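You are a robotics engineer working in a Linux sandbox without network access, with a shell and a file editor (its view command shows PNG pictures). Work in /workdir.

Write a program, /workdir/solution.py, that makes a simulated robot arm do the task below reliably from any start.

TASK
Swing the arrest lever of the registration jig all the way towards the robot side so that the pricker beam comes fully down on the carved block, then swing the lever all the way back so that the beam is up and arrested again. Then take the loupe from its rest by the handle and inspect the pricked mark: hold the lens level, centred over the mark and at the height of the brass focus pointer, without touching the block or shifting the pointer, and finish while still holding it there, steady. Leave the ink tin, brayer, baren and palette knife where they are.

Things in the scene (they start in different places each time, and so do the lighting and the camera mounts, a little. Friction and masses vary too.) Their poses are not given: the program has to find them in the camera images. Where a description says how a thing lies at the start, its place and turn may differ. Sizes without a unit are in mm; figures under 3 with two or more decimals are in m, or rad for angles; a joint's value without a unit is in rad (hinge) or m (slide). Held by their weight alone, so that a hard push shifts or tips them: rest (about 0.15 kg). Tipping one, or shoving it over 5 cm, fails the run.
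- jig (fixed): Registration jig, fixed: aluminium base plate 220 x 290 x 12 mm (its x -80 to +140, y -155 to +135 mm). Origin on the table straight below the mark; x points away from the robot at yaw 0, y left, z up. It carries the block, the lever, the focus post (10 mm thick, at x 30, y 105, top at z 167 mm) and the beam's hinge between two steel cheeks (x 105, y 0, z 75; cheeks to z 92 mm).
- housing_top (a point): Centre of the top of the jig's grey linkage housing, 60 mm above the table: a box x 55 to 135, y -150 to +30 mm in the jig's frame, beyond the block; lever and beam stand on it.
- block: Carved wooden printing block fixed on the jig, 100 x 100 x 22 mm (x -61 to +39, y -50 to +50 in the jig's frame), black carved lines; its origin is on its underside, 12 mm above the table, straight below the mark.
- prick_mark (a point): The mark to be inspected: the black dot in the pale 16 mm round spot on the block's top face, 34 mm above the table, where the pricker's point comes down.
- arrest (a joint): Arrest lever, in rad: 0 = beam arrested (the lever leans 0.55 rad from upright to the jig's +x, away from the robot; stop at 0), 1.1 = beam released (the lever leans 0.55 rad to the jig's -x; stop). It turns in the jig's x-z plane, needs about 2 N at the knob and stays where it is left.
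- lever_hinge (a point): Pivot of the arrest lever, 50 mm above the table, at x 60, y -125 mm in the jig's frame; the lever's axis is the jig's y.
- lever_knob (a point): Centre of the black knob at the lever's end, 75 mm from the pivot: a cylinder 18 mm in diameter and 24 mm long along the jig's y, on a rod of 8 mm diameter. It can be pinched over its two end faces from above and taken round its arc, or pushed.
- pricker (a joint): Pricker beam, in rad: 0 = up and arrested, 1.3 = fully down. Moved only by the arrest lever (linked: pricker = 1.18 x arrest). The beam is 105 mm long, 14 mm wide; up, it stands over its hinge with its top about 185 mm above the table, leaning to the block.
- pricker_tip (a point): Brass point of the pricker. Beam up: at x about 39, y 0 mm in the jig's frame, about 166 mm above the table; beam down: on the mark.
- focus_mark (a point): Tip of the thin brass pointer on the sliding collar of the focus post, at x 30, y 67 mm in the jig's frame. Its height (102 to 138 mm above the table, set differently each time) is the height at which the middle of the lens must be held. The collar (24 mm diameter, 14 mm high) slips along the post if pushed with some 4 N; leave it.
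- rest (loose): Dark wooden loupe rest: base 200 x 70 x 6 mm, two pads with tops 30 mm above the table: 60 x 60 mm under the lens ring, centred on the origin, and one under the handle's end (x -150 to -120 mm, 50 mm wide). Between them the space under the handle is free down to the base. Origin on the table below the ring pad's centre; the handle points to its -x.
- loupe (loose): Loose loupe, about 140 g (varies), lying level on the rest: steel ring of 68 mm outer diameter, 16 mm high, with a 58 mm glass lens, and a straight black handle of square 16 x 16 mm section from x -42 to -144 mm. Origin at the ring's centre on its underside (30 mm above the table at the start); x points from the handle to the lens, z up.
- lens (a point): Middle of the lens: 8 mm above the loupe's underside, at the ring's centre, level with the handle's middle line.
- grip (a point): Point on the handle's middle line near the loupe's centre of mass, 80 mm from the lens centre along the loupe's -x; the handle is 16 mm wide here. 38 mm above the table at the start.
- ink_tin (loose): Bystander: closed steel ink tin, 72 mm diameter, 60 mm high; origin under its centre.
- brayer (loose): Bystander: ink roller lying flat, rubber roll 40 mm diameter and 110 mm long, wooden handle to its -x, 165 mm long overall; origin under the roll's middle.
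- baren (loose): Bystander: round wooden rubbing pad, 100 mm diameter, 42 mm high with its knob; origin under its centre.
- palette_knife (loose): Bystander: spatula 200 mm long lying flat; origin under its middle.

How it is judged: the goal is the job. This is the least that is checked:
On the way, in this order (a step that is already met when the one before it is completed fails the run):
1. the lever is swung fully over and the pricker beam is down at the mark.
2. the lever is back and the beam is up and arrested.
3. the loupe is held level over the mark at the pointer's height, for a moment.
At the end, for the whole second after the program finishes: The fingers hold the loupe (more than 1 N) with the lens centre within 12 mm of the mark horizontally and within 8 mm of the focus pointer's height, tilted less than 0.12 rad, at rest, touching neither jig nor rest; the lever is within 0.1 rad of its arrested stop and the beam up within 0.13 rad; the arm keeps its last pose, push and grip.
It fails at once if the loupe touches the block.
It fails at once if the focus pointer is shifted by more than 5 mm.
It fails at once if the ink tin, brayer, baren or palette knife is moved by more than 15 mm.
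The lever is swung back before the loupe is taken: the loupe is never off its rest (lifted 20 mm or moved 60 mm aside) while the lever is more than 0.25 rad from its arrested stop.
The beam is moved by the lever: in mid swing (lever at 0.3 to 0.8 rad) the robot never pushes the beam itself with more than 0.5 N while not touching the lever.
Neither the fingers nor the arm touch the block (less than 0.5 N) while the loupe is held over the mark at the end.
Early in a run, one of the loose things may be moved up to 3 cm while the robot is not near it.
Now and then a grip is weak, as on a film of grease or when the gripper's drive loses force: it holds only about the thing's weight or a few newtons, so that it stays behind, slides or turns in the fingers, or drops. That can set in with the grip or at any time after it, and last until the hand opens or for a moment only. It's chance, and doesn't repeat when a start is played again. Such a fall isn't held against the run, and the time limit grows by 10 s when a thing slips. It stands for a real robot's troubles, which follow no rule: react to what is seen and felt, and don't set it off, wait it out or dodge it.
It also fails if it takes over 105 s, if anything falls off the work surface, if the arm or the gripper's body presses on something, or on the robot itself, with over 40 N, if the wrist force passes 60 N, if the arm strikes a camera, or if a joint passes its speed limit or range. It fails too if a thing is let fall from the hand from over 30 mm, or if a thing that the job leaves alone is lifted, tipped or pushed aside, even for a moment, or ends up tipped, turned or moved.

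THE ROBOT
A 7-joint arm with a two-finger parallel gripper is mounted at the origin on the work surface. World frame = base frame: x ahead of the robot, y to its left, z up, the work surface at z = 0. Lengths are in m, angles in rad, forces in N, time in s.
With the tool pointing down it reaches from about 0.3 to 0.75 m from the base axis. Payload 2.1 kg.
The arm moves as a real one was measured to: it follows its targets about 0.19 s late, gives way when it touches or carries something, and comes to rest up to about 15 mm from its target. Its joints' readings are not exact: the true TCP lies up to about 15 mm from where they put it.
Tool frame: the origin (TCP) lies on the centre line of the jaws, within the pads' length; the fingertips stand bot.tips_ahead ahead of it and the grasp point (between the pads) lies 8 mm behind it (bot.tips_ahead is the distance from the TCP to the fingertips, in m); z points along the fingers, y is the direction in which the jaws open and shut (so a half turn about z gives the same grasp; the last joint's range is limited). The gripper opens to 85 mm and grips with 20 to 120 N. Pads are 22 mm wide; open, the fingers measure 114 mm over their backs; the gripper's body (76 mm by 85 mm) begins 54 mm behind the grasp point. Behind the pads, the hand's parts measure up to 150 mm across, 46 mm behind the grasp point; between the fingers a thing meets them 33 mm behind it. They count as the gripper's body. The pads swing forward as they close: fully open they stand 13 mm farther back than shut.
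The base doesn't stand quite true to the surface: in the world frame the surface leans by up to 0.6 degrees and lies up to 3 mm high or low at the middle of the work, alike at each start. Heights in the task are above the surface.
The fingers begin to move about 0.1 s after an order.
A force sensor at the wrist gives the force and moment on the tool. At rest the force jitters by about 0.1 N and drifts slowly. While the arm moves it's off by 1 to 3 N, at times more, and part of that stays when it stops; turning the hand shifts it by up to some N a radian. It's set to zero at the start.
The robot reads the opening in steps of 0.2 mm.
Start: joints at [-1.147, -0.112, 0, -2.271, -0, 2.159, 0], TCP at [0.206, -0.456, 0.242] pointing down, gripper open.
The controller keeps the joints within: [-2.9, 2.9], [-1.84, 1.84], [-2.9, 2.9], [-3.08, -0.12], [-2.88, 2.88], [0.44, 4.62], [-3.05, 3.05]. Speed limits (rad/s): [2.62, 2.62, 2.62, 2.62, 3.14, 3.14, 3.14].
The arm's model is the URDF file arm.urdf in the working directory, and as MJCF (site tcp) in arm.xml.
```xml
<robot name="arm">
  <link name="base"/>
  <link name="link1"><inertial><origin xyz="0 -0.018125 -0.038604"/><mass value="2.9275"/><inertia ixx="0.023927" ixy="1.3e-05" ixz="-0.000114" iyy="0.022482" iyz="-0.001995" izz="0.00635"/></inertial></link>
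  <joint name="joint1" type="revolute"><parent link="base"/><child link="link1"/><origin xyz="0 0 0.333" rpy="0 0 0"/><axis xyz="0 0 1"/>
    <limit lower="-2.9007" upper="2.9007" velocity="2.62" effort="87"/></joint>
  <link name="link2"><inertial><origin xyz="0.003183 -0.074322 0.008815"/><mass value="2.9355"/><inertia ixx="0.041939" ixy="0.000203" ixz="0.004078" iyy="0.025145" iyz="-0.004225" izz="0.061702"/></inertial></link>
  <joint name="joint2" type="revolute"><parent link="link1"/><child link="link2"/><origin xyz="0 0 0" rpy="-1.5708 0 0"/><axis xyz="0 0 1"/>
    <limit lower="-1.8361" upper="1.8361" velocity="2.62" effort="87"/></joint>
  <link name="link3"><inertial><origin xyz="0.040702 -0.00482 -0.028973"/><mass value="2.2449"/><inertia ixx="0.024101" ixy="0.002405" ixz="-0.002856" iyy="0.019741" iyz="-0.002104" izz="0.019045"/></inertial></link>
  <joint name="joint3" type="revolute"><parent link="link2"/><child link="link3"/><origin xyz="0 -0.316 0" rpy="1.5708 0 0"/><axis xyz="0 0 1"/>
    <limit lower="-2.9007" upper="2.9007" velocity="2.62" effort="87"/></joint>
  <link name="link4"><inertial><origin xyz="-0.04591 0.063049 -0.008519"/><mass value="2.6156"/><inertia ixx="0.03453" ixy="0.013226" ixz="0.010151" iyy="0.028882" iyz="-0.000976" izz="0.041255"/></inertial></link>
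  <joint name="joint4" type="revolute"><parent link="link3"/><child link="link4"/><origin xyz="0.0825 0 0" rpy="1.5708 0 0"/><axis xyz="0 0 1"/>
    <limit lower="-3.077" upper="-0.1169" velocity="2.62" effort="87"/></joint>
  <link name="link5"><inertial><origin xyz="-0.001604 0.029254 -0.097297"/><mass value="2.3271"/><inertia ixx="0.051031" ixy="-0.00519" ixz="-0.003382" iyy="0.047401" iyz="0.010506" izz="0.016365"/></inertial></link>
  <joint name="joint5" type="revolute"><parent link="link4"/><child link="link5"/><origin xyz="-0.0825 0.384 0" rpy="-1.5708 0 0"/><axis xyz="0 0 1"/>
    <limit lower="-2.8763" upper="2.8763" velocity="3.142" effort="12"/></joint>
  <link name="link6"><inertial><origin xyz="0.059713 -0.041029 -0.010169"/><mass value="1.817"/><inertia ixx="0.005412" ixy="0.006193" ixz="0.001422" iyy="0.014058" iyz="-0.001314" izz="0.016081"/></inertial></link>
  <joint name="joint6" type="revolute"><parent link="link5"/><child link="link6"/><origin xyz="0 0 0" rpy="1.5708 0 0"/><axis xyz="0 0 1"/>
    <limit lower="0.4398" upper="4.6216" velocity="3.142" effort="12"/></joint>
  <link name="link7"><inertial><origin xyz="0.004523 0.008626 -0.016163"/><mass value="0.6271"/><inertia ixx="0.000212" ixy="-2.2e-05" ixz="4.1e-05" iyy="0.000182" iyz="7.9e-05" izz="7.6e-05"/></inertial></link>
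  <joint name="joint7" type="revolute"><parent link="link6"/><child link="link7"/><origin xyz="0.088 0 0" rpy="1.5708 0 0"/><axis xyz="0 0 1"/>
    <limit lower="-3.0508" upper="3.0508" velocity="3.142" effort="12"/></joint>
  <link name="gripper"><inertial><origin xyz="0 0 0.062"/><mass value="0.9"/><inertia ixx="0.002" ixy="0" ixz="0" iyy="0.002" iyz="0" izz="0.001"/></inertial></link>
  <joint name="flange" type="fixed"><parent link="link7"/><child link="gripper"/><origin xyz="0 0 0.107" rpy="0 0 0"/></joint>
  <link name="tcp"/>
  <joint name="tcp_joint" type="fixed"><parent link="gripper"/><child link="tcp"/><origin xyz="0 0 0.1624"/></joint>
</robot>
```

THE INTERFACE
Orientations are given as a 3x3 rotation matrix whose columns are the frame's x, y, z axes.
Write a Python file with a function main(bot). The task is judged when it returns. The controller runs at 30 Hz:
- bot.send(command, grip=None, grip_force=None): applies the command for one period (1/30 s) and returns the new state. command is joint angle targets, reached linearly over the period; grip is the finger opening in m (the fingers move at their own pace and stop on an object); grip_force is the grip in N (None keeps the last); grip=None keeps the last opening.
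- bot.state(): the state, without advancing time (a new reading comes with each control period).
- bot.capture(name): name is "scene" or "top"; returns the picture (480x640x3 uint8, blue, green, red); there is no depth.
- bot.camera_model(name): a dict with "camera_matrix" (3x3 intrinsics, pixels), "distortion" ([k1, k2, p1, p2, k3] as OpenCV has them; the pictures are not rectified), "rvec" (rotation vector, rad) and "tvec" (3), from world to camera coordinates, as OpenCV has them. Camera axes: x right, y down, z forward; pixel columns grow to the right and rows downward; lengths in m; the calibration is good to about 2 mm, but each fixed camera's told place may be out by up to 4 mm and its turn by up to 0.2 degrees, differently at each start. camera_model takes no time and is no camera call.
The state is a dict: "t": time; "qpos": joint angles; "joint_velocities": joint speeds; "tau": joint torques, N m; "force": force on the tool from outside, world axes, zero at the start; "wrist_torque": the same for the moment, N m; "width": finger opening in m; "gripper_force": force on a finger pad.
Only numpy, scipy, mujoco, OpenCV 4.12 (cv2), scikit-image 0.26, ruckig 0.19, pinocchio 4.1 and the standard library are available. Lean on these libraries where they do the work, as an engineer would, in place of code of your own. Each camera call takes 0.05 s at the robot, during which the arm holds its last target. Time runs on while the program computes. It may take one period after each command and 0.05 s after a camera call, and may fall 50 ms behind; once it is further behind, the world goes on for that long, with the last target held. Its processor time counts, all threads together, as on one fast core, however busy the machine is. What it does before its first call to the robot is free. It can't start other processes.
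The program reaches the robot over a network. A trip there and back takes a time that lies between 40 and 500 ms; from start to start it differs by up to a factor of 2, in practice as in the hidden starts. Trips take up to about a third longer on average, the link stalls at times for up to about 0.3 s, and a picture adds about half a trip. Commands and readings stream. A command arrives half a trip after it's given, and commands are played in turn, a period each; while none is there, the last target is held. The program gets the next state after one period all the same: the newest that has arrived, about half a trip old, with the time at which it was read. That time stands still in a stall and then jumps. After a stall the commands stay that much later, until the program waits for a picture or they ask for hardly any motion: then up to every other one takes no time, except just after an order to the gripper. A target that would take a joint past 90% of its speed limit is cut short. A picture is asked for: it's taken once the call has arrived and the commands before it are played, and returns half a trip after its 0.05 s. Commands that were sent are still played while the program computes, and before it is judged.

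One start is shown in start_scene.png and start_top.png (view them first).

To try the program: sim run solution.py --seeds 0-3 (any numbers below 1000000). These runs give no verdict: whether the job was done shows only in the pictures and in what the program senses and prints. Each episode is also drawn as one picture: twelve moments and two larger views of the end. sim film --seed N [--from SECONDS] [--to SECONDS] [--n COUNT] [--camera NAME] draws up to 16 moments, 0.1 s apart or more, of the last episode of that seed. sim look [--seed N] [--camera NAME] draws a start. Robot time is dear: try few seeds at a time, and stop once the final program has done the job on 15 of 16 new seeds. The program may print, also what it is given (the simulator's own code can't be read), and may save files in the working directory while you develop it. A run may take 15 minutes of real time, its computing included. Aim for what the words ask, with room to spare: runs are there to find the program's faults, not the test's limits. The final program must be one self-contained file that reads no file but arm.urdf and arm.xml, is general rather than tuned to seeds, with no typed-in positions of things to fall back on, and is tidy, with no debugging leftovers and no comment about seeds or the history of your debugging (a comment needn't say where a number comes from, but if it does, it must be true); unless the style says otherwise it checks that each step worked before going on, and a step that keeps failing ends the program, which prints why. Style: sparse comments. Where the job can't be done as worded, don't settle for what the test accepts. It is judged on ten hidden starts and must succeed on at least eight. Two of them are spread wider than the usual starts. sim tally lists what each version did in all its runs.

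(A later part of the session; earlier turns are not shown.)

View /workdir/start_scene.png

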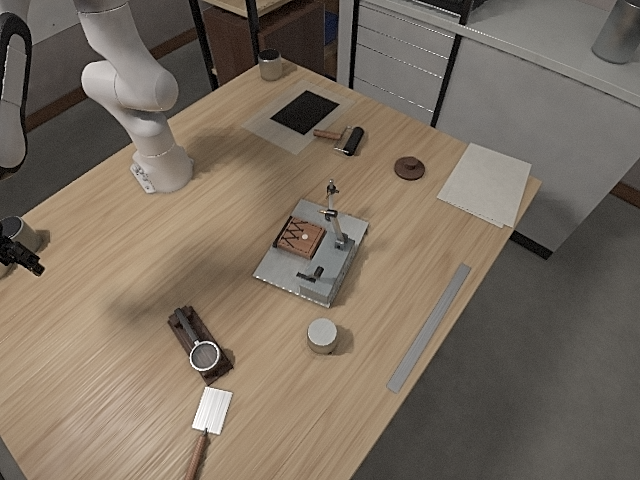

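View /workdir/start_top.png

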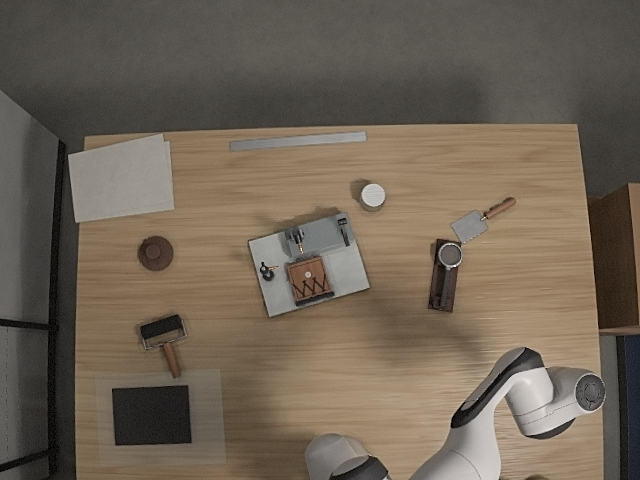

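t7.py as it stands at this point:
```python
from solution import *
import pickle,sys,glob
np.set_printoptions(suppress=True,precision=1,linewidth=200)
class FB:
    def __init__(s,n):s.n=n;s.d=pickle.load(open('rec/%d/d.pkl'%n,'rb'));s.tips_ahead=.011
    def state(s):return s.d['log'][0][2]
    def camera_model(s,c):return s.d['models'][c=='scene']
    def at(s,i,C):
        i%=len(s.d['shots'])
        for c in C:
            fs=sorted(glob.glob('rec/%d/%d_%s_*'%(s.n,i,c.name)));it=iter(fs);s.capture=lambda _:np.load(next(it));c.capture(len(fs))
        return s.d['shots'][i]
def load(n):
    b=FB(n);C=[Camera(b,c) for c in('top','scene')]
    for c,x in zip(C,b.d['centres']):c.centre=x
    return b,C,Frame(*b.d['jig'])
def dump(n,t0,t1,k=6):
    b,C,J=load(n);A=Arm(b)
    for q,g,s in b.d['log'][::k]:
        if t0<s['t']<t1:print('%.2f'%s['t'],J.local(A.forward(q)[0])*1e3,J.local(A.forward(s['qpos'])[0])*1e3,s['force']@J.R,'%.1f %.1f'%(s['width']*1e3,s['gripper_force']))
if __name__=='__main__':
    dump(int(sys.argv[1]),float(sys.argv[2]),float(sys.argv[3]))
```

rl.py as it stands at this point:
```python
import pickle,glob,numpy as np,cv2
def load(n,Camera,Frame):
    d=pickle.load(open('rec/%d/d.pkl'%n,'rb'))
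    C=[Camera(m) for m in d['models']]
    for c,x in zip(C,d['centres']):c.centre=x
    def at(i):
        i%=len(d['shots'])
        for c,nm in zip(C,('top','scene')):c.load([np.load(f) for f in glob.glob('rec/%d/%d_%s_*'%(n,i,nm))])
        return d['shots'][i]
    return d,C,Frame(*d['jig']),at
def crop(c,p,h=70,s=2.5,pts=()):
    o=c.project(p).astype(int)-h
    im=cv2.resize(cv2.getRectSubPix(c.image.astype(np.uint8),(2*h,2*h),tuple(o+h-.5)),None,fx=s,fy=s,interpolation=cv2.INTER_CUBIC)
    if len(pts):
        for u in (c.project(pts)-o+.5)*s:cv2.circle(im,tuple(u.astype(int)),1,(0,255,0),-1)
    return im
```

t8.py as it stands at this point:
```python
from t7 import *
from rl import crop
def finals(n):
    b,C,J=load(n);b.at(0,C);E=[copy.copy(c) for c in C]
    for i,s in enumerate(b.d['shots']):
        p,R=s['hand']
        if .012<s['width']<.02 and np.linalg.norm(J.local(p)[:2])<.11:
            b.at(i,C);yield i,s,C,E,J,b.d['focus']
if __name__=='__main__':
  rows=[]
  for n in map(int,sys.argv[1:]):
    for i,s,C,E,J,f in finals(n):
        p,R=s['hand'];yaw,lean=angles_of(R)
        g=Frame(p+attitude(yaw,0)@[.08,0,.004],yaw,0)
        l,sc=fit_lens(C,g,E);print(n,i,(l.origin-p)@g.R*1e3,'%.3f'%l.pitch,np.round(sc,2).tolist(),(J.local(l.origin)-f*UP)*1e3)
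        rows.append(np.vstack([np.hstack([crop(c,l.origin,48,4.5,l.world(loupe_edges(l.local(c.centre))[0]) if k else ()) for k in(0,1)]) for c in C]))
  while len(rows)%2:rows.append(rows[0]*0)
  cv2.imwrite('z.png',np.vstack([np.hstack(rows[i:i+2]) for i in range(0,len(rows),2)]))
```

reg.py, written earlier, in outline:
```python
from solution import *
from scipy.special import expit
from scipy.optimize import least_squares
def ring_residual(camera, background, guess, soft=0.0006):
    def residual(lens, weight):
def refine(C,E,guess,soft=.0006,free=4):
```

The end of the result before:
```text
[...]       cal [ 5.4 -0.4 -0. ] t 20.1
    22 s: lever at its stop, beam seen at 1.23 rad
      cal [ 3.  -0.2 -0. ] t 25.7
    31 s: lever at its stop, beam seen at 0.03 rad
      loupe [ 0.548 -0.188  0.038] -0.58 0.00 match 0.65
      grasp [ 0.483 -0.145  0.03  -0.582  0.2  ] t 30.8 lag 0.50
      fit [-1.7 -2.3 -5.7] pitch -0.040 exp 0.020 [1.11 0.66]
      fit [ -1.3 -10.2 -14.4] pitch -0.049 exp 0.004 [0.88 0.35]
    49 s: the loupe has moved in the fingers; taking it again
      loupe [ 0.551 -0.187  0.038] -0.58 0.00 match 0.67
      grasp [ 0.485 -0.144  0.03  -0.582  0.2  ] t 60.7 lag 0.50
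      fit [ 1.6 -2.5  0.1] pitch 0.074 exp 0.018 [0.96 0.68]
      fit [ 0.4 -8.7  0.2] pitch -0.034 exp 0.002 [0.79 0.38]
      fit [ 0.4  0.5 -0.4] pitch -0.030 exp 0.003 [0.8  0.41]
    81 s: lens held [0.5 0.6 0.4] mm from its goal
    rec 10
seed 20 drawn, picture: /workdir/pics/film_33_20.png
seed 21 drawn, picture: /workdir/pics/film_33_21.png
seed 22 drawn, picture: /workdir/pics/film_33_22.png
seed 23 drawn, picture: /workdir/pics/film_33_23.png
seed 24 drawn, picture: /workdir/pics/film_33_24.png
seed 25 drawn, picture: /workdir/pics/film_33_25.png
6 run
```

```bash
cd /workdir; python - <<'E'
from t7 import *
for n,a,c in ((9,38.5,43),(9,52,56),(9,65.5,70)):
    b=FB(n);print([(round(s['t'],2),round(s['width']*1e3,1),round(s['gripper_force'])) for q,g,s in b.d['log'][::3] if a<s['t']<c])
b=FB(10);print([(round(s['t'],1),round(s['width']*1e3,1),round(s['gripper_force'])) for q,g,s in b.d['log'][::9] if 37<s['t']<52])
dump(7,10,17.5,9)
from rl import crop
b,C,J=load(5);b.at(2,C);cv2.imwrite('z2.png',np.hstack([crop(c,np.array([.48,-.29,.03]),100,3) for c in C]))
E
python t8.py 10 5 6 8
```

View /workdir/z.png

View /workdir/z2.png

```text
[(38.59, 52.0, 0), (38.67, 52.0, 0), (38.77, 52.0, 0), (38.88, 52.0, 0), (38.99, 52.0, 0), (39.09, 52.0, 0), (39.17, 52.0, 0), (39.27, 52.0, 0), (39.38, 52.0, 0), (39.48, 52.0, 0), (39.58, 52.0, 0), (39.67, 52.0, 0), (39.77, 52.0, 0), (39.88, 52.0, 0), (39.98, 52.0, 0), (40.08, 52.0, 0), (40.19, 52.0, 0), (40.27, 52.0, 0), (40.38, 52.0, 0), (40.49, 52.0, 0), (40.59, 52.0, 0), (40.66, 46.2, 0), (40.79, 26.2, 0), (40.88, 14.9, 68), (40.98, 14.9, 68), (41.08, 14.9, 69), (41.18, 15.8, 17), (41.29, 15.8, 11), (41.38, 15.8, 11), (41.48, 15.6, 24), (41.58, 20.3, 0), (41.68, 35.2, 0), (41.77, 45.5, 0), (41.89, 45.7, 0), (41.99, 45.7, 0), (42.08, 45.7, 0), (42.18, 45.7, 0), (42.29, 45.7, 0), (42.39, 45.7, 0), (42.49, 45.7, 0), (42.58, 45.7, 0), (42.67, 45.7, 0), (42.79, 45.7, 0), (42.89, 45.7, 0), (42.97, 45.7, 0)]
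[(52.01, 52.0, 0), (52.09, 52.0, 0), (52.2, 52.0, 0), (52.3, 52.0, 0), (52.4, 52.0, 0), (52.51, 52.0, 0), (52.61, 52.0, 0), (52.7, 52.0, 0), (52.81, 52.0, 0), (52.88, 52.0, 0), (52.88, 52.0, 0), (52.88, 52.0, 0), (53.21, 52.0, 0), (53.31, 52.0, 0), (53.4, 52.0, 0), (53.49, 52.0, 0), (53.6, 52.0, 0), (53.71, 52.0, 0), (53.81, 52.0, 0), (53.89, 52.0, 0), (54.01, 52.0, 0), (54.11, 52.0, 0), (54.2, 52.0, 0), (54.31, 52.0, 0), (54.4, 52.0, 0), (54.5, 40.1, 0), (54.6, 25.0, 0), (54.7, 14.9, 68), (54.81, 14.9, 69), (54.9, 15.0, 52), (55.0, 15.9, 9), (55.11, 15.9, 8), (55.21, 15.6, 25), (55.3, 20.3, 0), (55.41, 36.4, 0), (55.5, 45.7, 0), (55.61, 45.7, 0), (55.7, 45.7, 0), (55.79, 45.7, 0), (55.9, 45.7, 0)]
[(65.58, 52.0, 0), (65.67, 52.0, 0), (65.78, 52.0, 0), (65.85, 52.0, 0), (65.97, 52.0, 0), (66.07, 52.0, 0), (66.17, 52.0, 0), (66.28, 52.0, 0), (66.38, 52.0, 0), (66.48, 52.0, 0), (66.58, 52.0, 0), (66.67, 52.0, 0), (66.78, 52.0, 0), (66.88, 52.0, 0), (66.96, 52.0, 0), (67.08, 52.0, 0), (67.17, 52.0, 0), (67.28, 52.0, 0), (67.37, 52.0, 0), (67.48, 52.0, 0), (67.57, 52.0, 0), (67.67, 52.0, 0), (67.78, 52.0, 0), (67.88, 50.6, 0), (67.95, 40.1, 0), (68.08, 21.2, 0), (68.18, 14.9, 68), (68.28, 14.9, 69), (68.38, 14.9, 69), (68.48, 14.9, 69), (68.58, 14.9, 69), (68.68, 14.9, 69), (68.78, 14.9, 69), (68.88, 14.9, 68), (68.97, 14.9, 68), (69.08, 14.9, 68), (69.17, 14.9, 68), (69.28, 14.9, 68), (69.37, 14.9, 68), (69.48, 14.9, 68), (69.58, 14.9, 68), (69.67, 14.9, 68), (69.77, 14.9, 68), (69.88, 14.9, 68)]
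[(37.1, 52.0, 0), (37.4, 52.0, 0), (37.7, 52.0, 0), (38.0, 52.0, 0), (38.3, 52.0, 0), (38.6, 22.4, 0), (38.9, 15.4, 33), (39.2, 15.4, 29), (39.5, 15.4, 29), (39.8, 15.4, 28), (40.1, 15.4, 27), (40.4, 15.4, 27), (41.4, 15.4, 28), (41.7, 15.4, 28), (42.0, 14.5, 72), (42.3, 14.5, 72), (42.6, 14.5, 72), (42.9, 14.5, 72), (43.2, 14.5, 72), (43.5, 14.5, 72), (43.8, 14.5, 72), (44.1, 14.5, 72), (44.4, 14.5, 72), (44.7, 14.5, 72), (45.0, 14.5, 72), (45.3, 14.5, 72), (45.5, 14.5, 72), (45.9, 14.5, 72), (46.2, 14.5, 72), (46.4, 14.5, 72), (46.8, 14.5, 72), (47.1, 14.5, 72), (47.4, 14.5, 72), (49.1, 14.5, 72), (49.4, 14.5, 72), (49.7, 14.5, 72), (50.0, 14.5, 72), (50.3, 14.5, 72), (50.6, 14.5, 72), (50.9, 14.5, 72), (51.2, 14.5, 72), (51.4, 14.5, 72), (51.8, 14.5, 72)]
10.28 [ 97.3 -75.7 127. ] [101.4 -76.3 118.2] [-0.2  0.  -0.1] 12.1 0.0
10.57 [ 96.5 -75.6 129.2] [100.4 -76.1 117.8] [-0.1  0.2  0.2] 12.1 0.0
10.87 [ 96.3 -75.7 130.8] [ 99.5 -75.9 119.2] [-0.6  0.2  0.3] 12.1 0.0
11.17 [ 96.3 -78.2 130.7] [ 99.2 -75.8 121.7] [-0.3  0.4  0.1] 12.1 0.0
11.44 [ 96.4 -82.9 130.5] [ 99.1 -75.8 122. ] [-0.1  0.6  0.1] 12.1 0.0
11.77 [ 96.4 -87.7 130.3] [ 98.4 -79.  122.1] [ 0.  -0.1 -0.3] 12.1 0.0
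12.07 [ 96.5 -92.5 130.2] [ 98.  -82.8 122.8] [-0.7 -0.2  0.1] 12.1 0.0
12.37 [ 96.6 -97.3 130. ] [ 97.4 -87.3 123.7] [-0.5  0.2 -0.2] 12.1 0.0
12.66 [  96.6 -102.1  129.9] [ 96.8 -91.5 124.6] [-0.2  0.   0.3] 12.1 0.0
12.97 [  96.7 -106.9  129.7] [ 96.1 -96.2 125.5] [-0.2  0.5  0.2] 12.1 0.0
13.27 [  96.7 -111.7  129.6] [  95.4 -100.8  126.4] [-0.3  0.5  0.3] 12.1 0.0
13.57 [  96.8 -116.5  129.4] [  94.7 -105.4  127.4] [-0.5  0.4  0.1] 12.1 0.0
13.86 [  96.9 -121.3  129.3] [  94.5 -109.8  127.6] [-0.5  1.  -0.1] 12.1 0.0
14.17 [  96.9 -126.1  129.1] [  94.5 -112.3  127.4] [-0.7  2.6  0.6] 12.1 1.3
14.45 [  97.  -129.4  129. ] [  94.4 -112.6  127.5] [-0.8  4.2  0.7] 12.1 2.0
14.78 [  97.  -129.7  129. ] [  94.3 -112.8  127.5] [-0.9  5.6  1.1] 12.1 2.8
15.06 [  97.  -129.7  129. ] [  94.3 -112.8  127.5] [-0.8  5.7  0.8] 12.1 2.8
15.37 [  97.  -125.8  128.9] [  94.3 -112.8  127.5] [-0.9  5.6  1. ] 12.1 2.8
15.66 [  97.3 -101.1  128.3] [  94.4 -112.7  127.5] [-1.4  4.9  0.8] 12.1 2.4
15.97 [ 97.5 -78.3 127.8] [  95.5 -108.6  127.4] [-0.6 -0.9 -0.2] 12.1 0.0
16.27 [ 97.9 -75.8 127.7] [ 98.8 -83.4 123.8] [ 0.1 -0.3  0.3] 12.1 0.0
16.57 [107.1 -75.8 127.5] [ 99.3 -75.2 122.4] [-0.5  0.7  0. ] 12.1 0.0
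16.87 [107.6 -75.8 127.5] [100.1 -75.3 123.1] [-0.8  0.5 -0.2] 12.1 0.0
17.17 [107.6 -75.8 127.5] [101.8 -75.8 124.9] [-0.3  0.1  0.1] 12.1 0.0
17.43 [109.  -75.8 127.2] [101.8 -75.8 124.9] [-0.7  0.2  0.1] 12.1 0.0
10 4 [ 76.5 -10.2  -6.8] -0.040 [0.8799999952316284, 0.3499999940395355] [ -0.4  -9.3 -13.3]
10 7 [78.1 -8.7  7.9] -0.038 [0.7900000214576721, 0.3799999952316284] [ 0.7 -8.6  1. ]
10 8 [78.4 -8.3  7.8] -0.029 [0.7900000214576721, 0.4099999964237213] [0.6 0.8 0.3]
5 4 [76.4 -9.5  0.3] 0.112 [0.8799999952316284, 0.3499999940395355] [-0.1 -9.7 -6.7]
5 5 [75.2 -9.5  2.9] -0.030 [0.8899999856948853, 0.4000000059604645] [ 1.7  0.  -1.4]
6 4 [75.8 -8.4  4.2] 0.035 [1.090000033378601, 0.3799999952316284] [-0.4 -8.5 -2.7]
6 5 [75.5 -8.9  5.2] 0.037 [1.090000033378601, 0.4099999964237213] [ 1.3 -0.2  0.2]
8 4 [76.4 -7.7 -1.2] -0.001 [0.9900000095367432, 0.3799999952316284] [-0.6 -7.8 -8.3]
8 5 [76.2 -8.1  7.6] 0.056 [1.0199999809265137, 0.3799999952316284] [ 1.9 -0.1  2.3]
```

```text
read_image /workdir/z.png failed: ret.returncode=1, ret.stderr=b'convert: the picture is 1728x4320 pixels; each side may be at most 4096\n'
```

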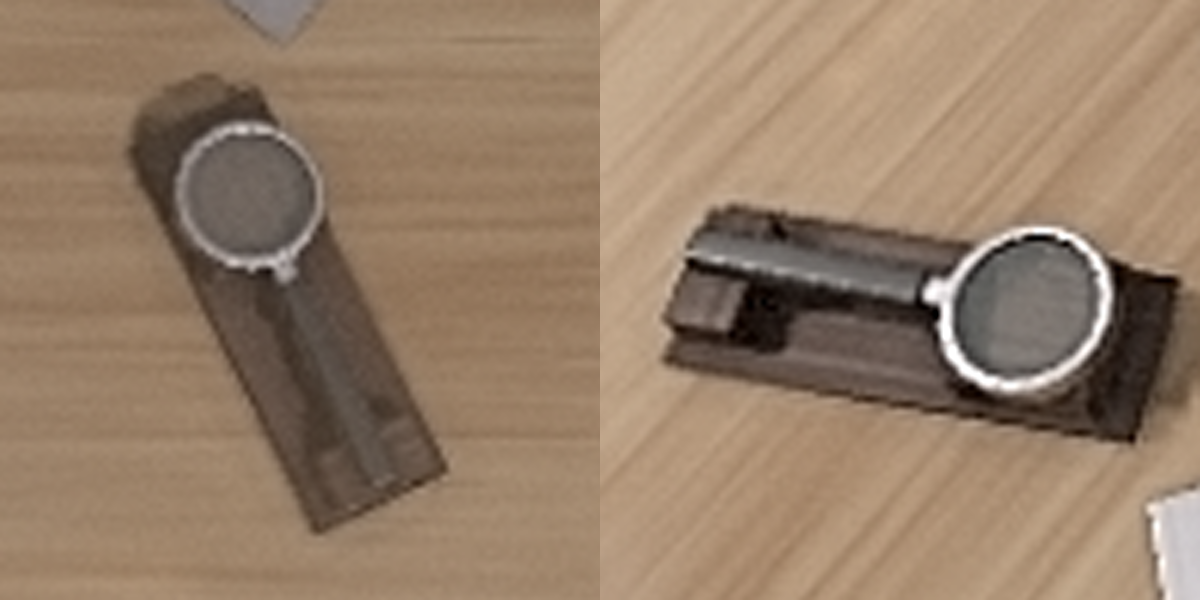

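```bash
cd /workdir; cat > t9.py <<'E'
from t8 import *
rows=[]
for n in map(int,sys.argv[1:]):
    for i,s,C,E,J,f in finals(n):
        p,R=s['hand'];yaw,lean=angles_of(R)
        g=Frame(p+attitude(yaw,0)@[.08,0,.004],yaw,0)
        l,sc=fit_lens(C,g,E);print(n,i,(l.origin-p)@g.R*1e3,'%.3f'%l.pitch,'%.2f %.2f'%tuple(sc),(J.local(l.origin)-f*UP)*1e3)
        c=C[1];rows.append(np.vstack([crop(c,l.origin,42,4.5,l.world(loupe_edges(l.local(c.centre))[0]) if k else ()) for k in(0,1)]))
while len(rows)%5:rows.append(rows[0]*0)
cv2.imwrite('z.png',np.vstack([np.hstack(rows[i:i+5]) for i in range(0,len(rows),5)]))
E
python t9.py 10 5 6 8 7 9
```

View /workdir/z.png

```text
10 4 [ 76.5 -10.2  -6.8] -0.040 0.88 0.35 [ -0.4  -9.3 -13.3]
10 7 [78.1 -8.7  7.9] -0.038 0.79 0.38 [ 0.7 -8.6  1. ]
10 8 [78.4 -8.3  7.8] -0.029 0.79 0.41 [0.6 0.8 0.3]
5 4 [76.4 -9.5  0.3] 0.112 0.88 0.35 [-0.1 -9.7 -6.7]
5 5 [75.2 -9.5  2.9] -0.030 0.89 0.40 [ 1.7  0.  -1.4]
6 4 [75.8 -8.4  4.2] 0.035 1.09 0.38 [-0.4 -8.5 -2.7]
6 5 [75.5 -8.9  5.2] 0.037 1.09 0.41 [ 1.3 -0.2  0.2]
8 4 [76.4 -7.7 -1.2] -0.001 0.99 0.38 [-0.6 -7.8 -8.3]
8 5 [76.2 -8.1  7.6] 0.056 1.02 0.38 [ 1.9 -0.1  2.3]
7 4 [75.8 -7.7  7.2] 0.021 0.88 0.48 [-0.6 -8.8 -0.4]
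7 5 [75.7 -8.3  7.4] 0.002 0.98 0.45 [ 0.3 -0.9 -0.8]
9 6 [75.3 -7.   6.1] -0.033 0.88 0.53 [-3.  -7.5 -1.4]
9 7 [75.7 -7.   6.1] -0.036 0.84 0.48 [ 1.2 -0.4 -0.1]
```

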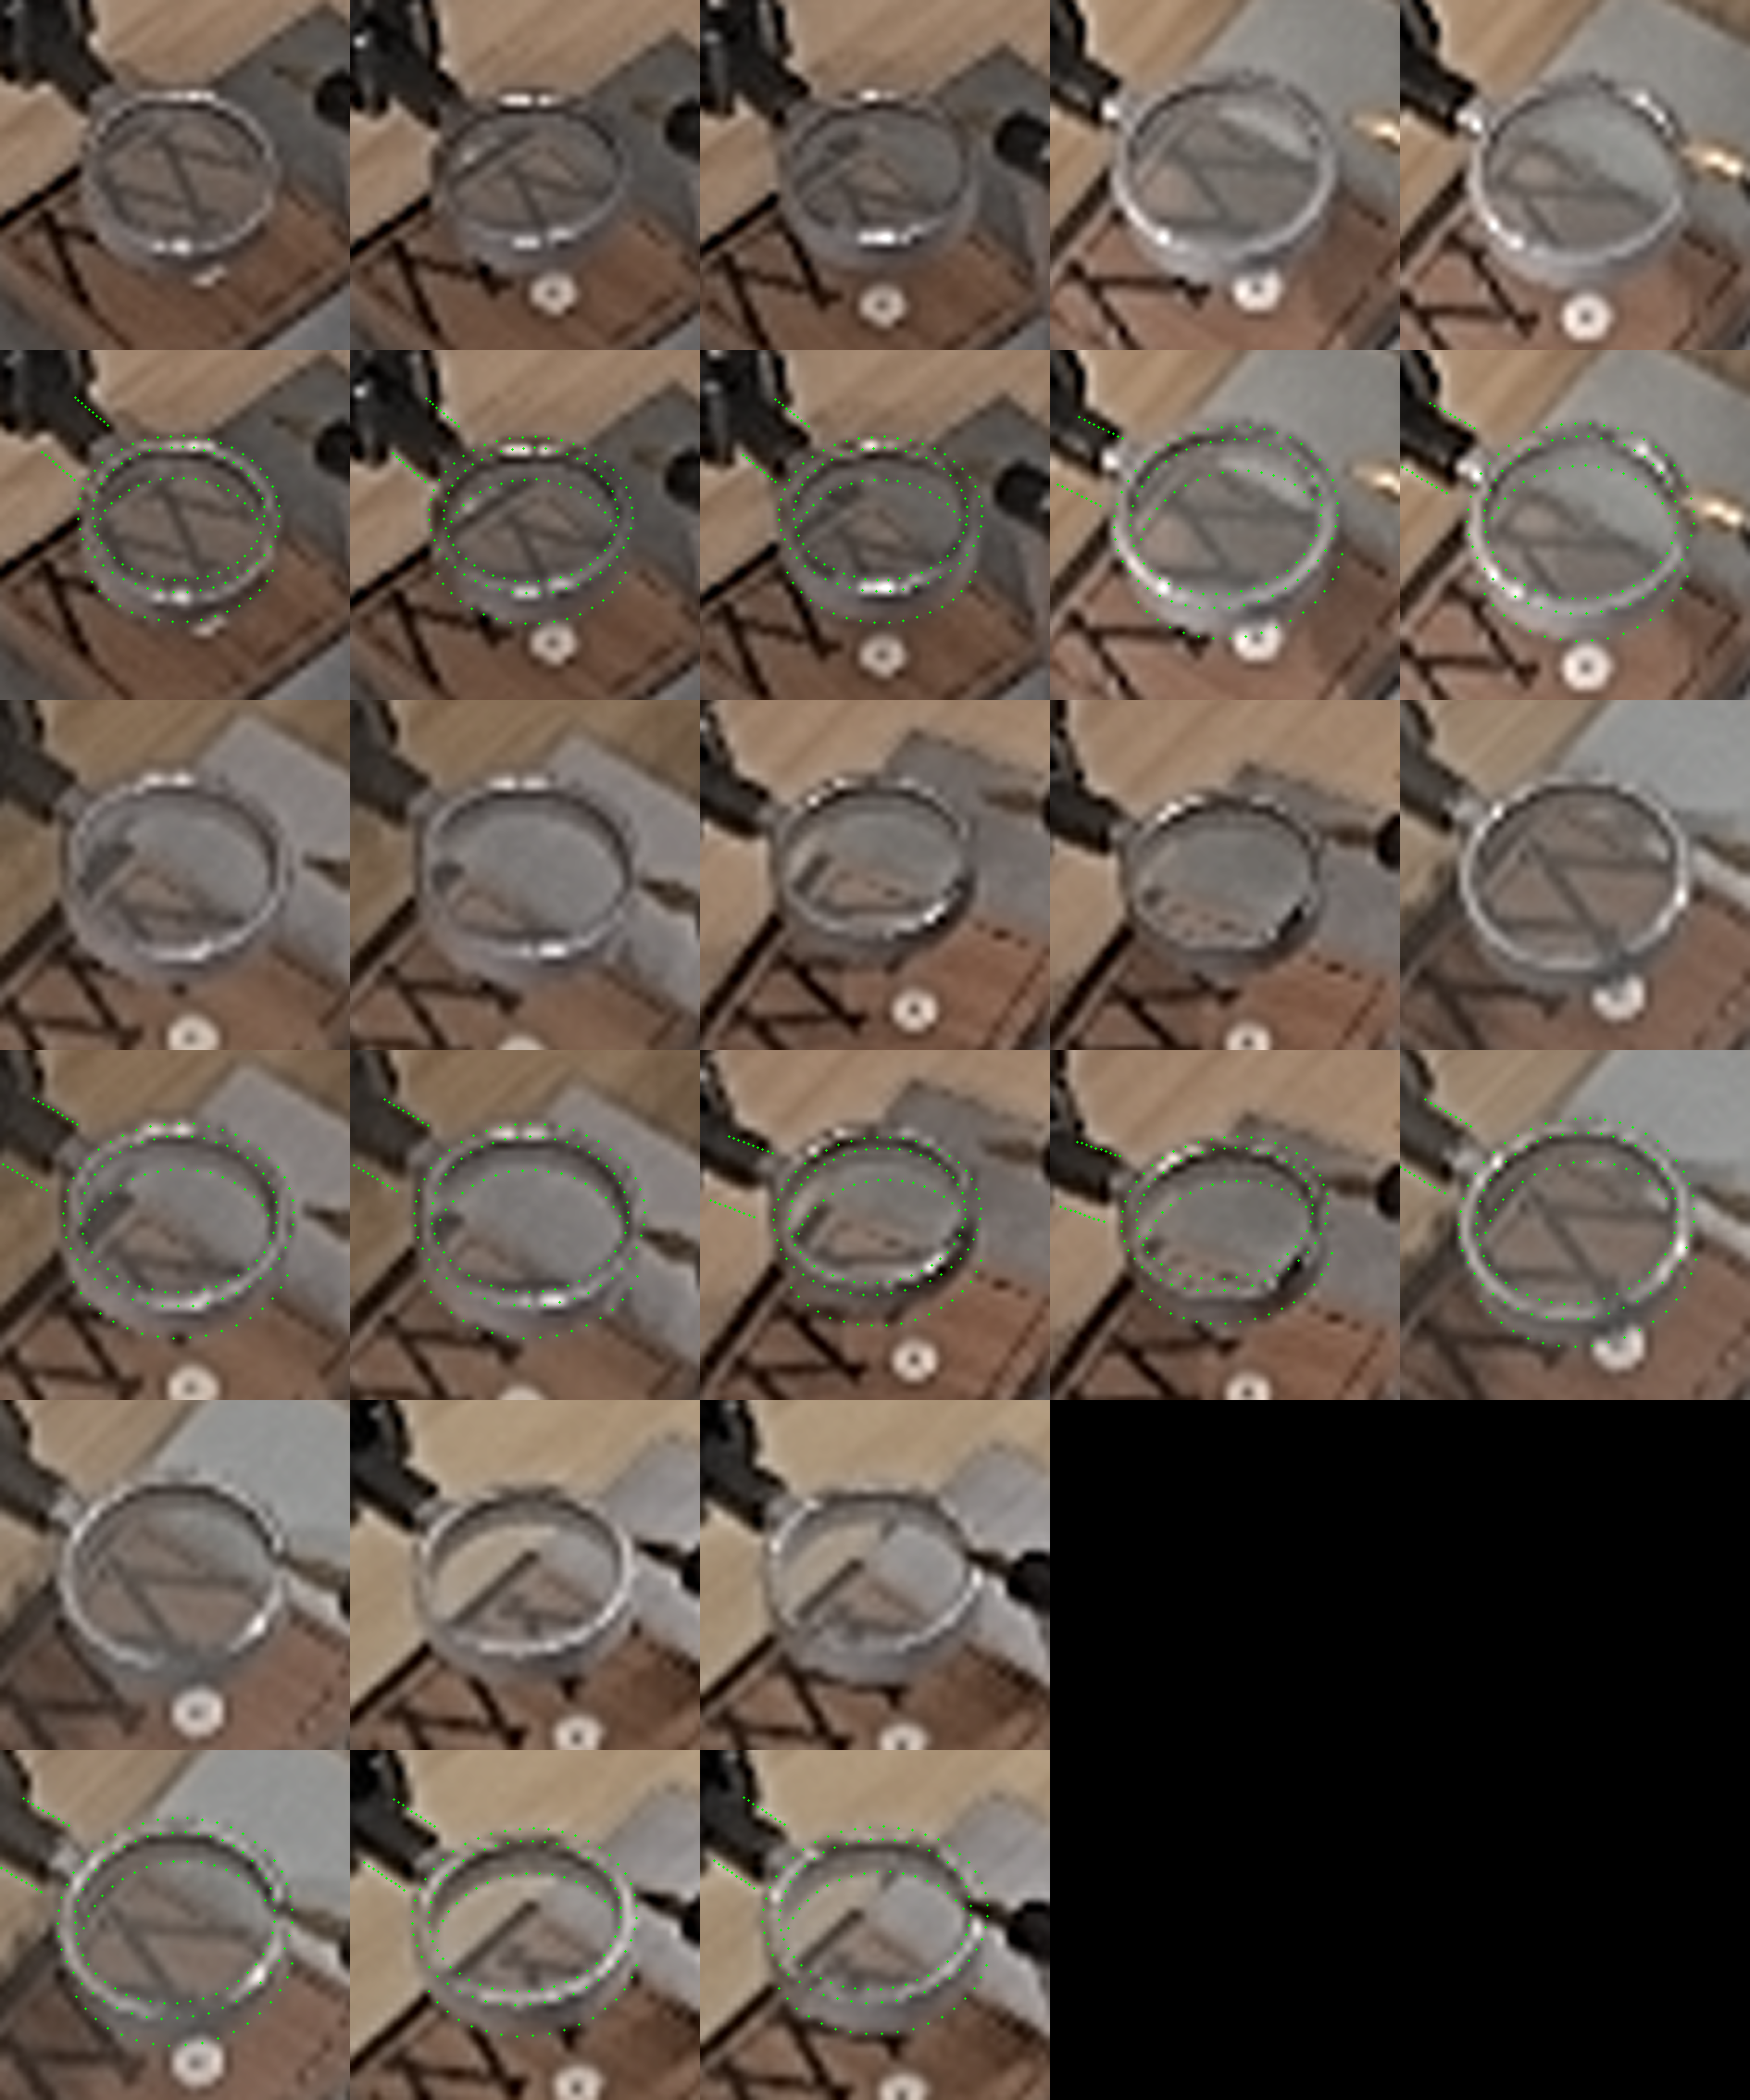

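```bash
cd /workdir; cat > t10.py <<'E'
from t8 import *
from reg import ring_residual
def sil(eye):
    f=np.arctan2(eye[1],eye[0]);h=np.linspace(-1.5,1.5,24)
    return join([circle(.034,.008,f+np.pi+h),circle(.034,-.008,f+h)])
def change(a,b):
    return np.abs(warmth(a)-warmth(b))/.08+np.abs(brighter(a,b))/.75
def A(c,e,l):
    P,T=loupe_edges(l.local(c.centre));r=l.world(P),T@l.R.T
    return np.tanh((edge(*c.across(*r))-.7*edge(*e.across(*r))).clip(0)).mean()
def B(c,e,l):
    P,T=sil(l.local(c.centre));r=l.world(P),T@l.R.T
    (o,i),(o0,i0)=c.across(*r,2),e.across(*r,2)
    return np.tanh(change(i,i0)).mean()-np.tanh(change(o,o0)).mean()
def D(c,e,l):
    P,T=circle(.029,.008);r=l.world(P),T@l.R.T
    return np.tanh(brighter(*c.across(*r,1.4))/.5).mean()
Z=np.arange(-.014,.0141,.0005)
def pk(v):
    v=np.array(v);i=v.argmax();o=[v[k] for k in range(1,len(v)-1) if v[k]>=v[k-1] and v[k]>=v[k+1] and abs(k-i)>6]
    return Z[i]*1e3,(v[i]-(max(o) if o else v.min()))/(v[i]-v.min())
for n in (0,1,2,4,5,6,7,8,9,10):
    for i,s,C,E,J,f in finals(n):
        p,R=s['hand'];yaw,lean=angles_of(R)
        g=Frame(p+attitude(yaw,0)@[.08,0,.004],yaw,0)
        l,sc=fit_lens(C,g,E);ray=(l.origin-C[0].centre)/(l.origin-C[0].centre)[2]
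        o=l.origin+ray*(g.origin[2]-l.origin[2]-(.008 if (n,i)==(10,4) else 0))
        Ls=[Frame(o+ray*z,yaw,0) for z in Z]
        a,b,d=(np.array([F(C[1],E[1],x) for x in Ls]) for F in (A,B,D))
        fr,N=ring_residual(C[1],E[1],Frame(o,yaw,0));cc=[]
        for x in Ls:
            w=np.ones(N)
            for _ in range(3):r=np.linalg.norm(fr(x,w),axis=1);w=1/(1+(r/25)**2)
            cc.append(np.log(w).mean())
        print(n,i,*['%s %5.1f (%.2f)'%(k,*pk(v)) for k,v in (('A',a),('B',b),('D',d),('reg',cc),('A+B/2',a+b/2),('+D',a+b/2+d/4))],sep='  ')
E
OMP_NUM_THREADS=1 python t10.py
```

```text
0  8  A   0.5 (0.27)  B  -6.5 (0.93)  D   0.0 (1.00)  reg   0.5 (0.39)  A+B/2  -2.5 (0.04)  +D  -1.5 (0.86)
1  8  A   0.5 (0.38)  B  -2.0 (0.03)  D   9.5 (0.39)  reg   0.0 (1.00)  A+B/2   0.5 (0.41)  +D   4.0 (0.04)
2  8  A   7.0 (0.67)  B   7.5 (1.00)  D   7.0 (1.00)  reg   7.0 (0.48)  A+B/2   7.0 (0.59)  +D   7.0 (0.89)
4  4  A  -3.0 (0.21)  B  -4.5 (0.23)  D   5.0 (1.00)  reg  -1.5 (1.00)  A+B/2  -4.0 (0.22)  +D   6.0 (0.03)
4  7  A  -2.0 (0.21)  B  -4.0 (0.33)  D   5.0 (1.00)  reg   0.0 (1.00)  A+B/2  -3.5 (0.23)  +D   4.5 (0.97)
4  8  A  -3.5 (0.17)  B  -6.0 (1.00)  D   4.0 (1.00)  reg  -0.5 (1.00)  A+B/2  -4.0 (0.42)  +D   0.5 (0.20)
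5  4  A  -1.0 (0.67)  B  -5.5 (0.03)  D  -0.5 (1.00)  reg  -1.0 (1.00)  A+B/2  -1.0 (0.59)  +D  -0.5 (0.75)
5  5  A  -1.5 (0.54)  B  -4.5 (1.00)  D  -1.5 (0.60)  reg  -1.5 (1.00)  A+B/2  -1.5 (0.53)  +D  -1.5 (0.66)
6  4  A   0.5 (0.45)  B   0.0 (0.71)  D   0.5 (0.68)  reg   1.5 (1.00)  A+B/2   0.5 (0.50)  +D   0.5 (1.00)
6  5  A   1.5 (0.35)  B  -4.0 (0.01)  D   0.5 (0.64)  reg   3.0 (0.47)  A+B/2   1.5 (0.29)  +D   1.0 (0.83)
7  4  A   3.0 (0.51)  B  -1.5 (0.05)  D   2.5 (0.73)  reg   3.5 (1.00)  A+B/2   3.0 (0.34)  +D   3.0 (1.00)
7  5  A   3.5 (0.60)  B  -2.0 (1.00)  D   3.0 (1.00)  reg   4.0 (1.00)  A+B/2   3.5 (0.25)  +D   3.5 (1.00)
8  4  A   1.0 (0.20)  B  -2.0 (0.48)  D   1.5 (0.44)  reg   2.0 (1.00)  A+B/2   1.0 (0.17)  +D   1.0 (0.50)
8  5  A   3.5 (0.17)  B  -1.0 (0.05)  D   2.5 (0.46)  reg   2.5 (0.19)  A+B/2   4.0 (0.18)  +D   4.0 (0.41)
9  6  A   2.0 (0.64)  B  -2.0 (0.07)  D   2.0 (1.00)  reg   1.5 (0.62)  A+B/2   2.0 (0.39)  +D   2.0 (0.84)
9  7  A   2.0 (0.64)  B  -3.0 (0.40)  D   1.5 (0.69)  reg   2.5 (0.44)  A+B/2   2.0 (0.31)  +D   2.0 (0.86)
10  4  A  -2.5 (0.01)  B  -4.0 (0.10)  D  -4.0 (0.37)  reg -10.0 (0.03)  A+B/2  -3.5 (0.27)  +D  -3.5 (0.37)
10  7  A  12.5 (0.05)  B   3.5 (0.05)  D   3.0 (0.35)  reg   3.0 (0.18)  A+B/2   3.0 (0.09)  +D   3.0 (0.36)
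10  8  A   4.5 (0.20)  B   5.0 (0.09)  D   2.5 (0.16)  reg   3.5 (1.00)  A+B/2   5.0 (0.20)  +D   3.0 (0.61)
```

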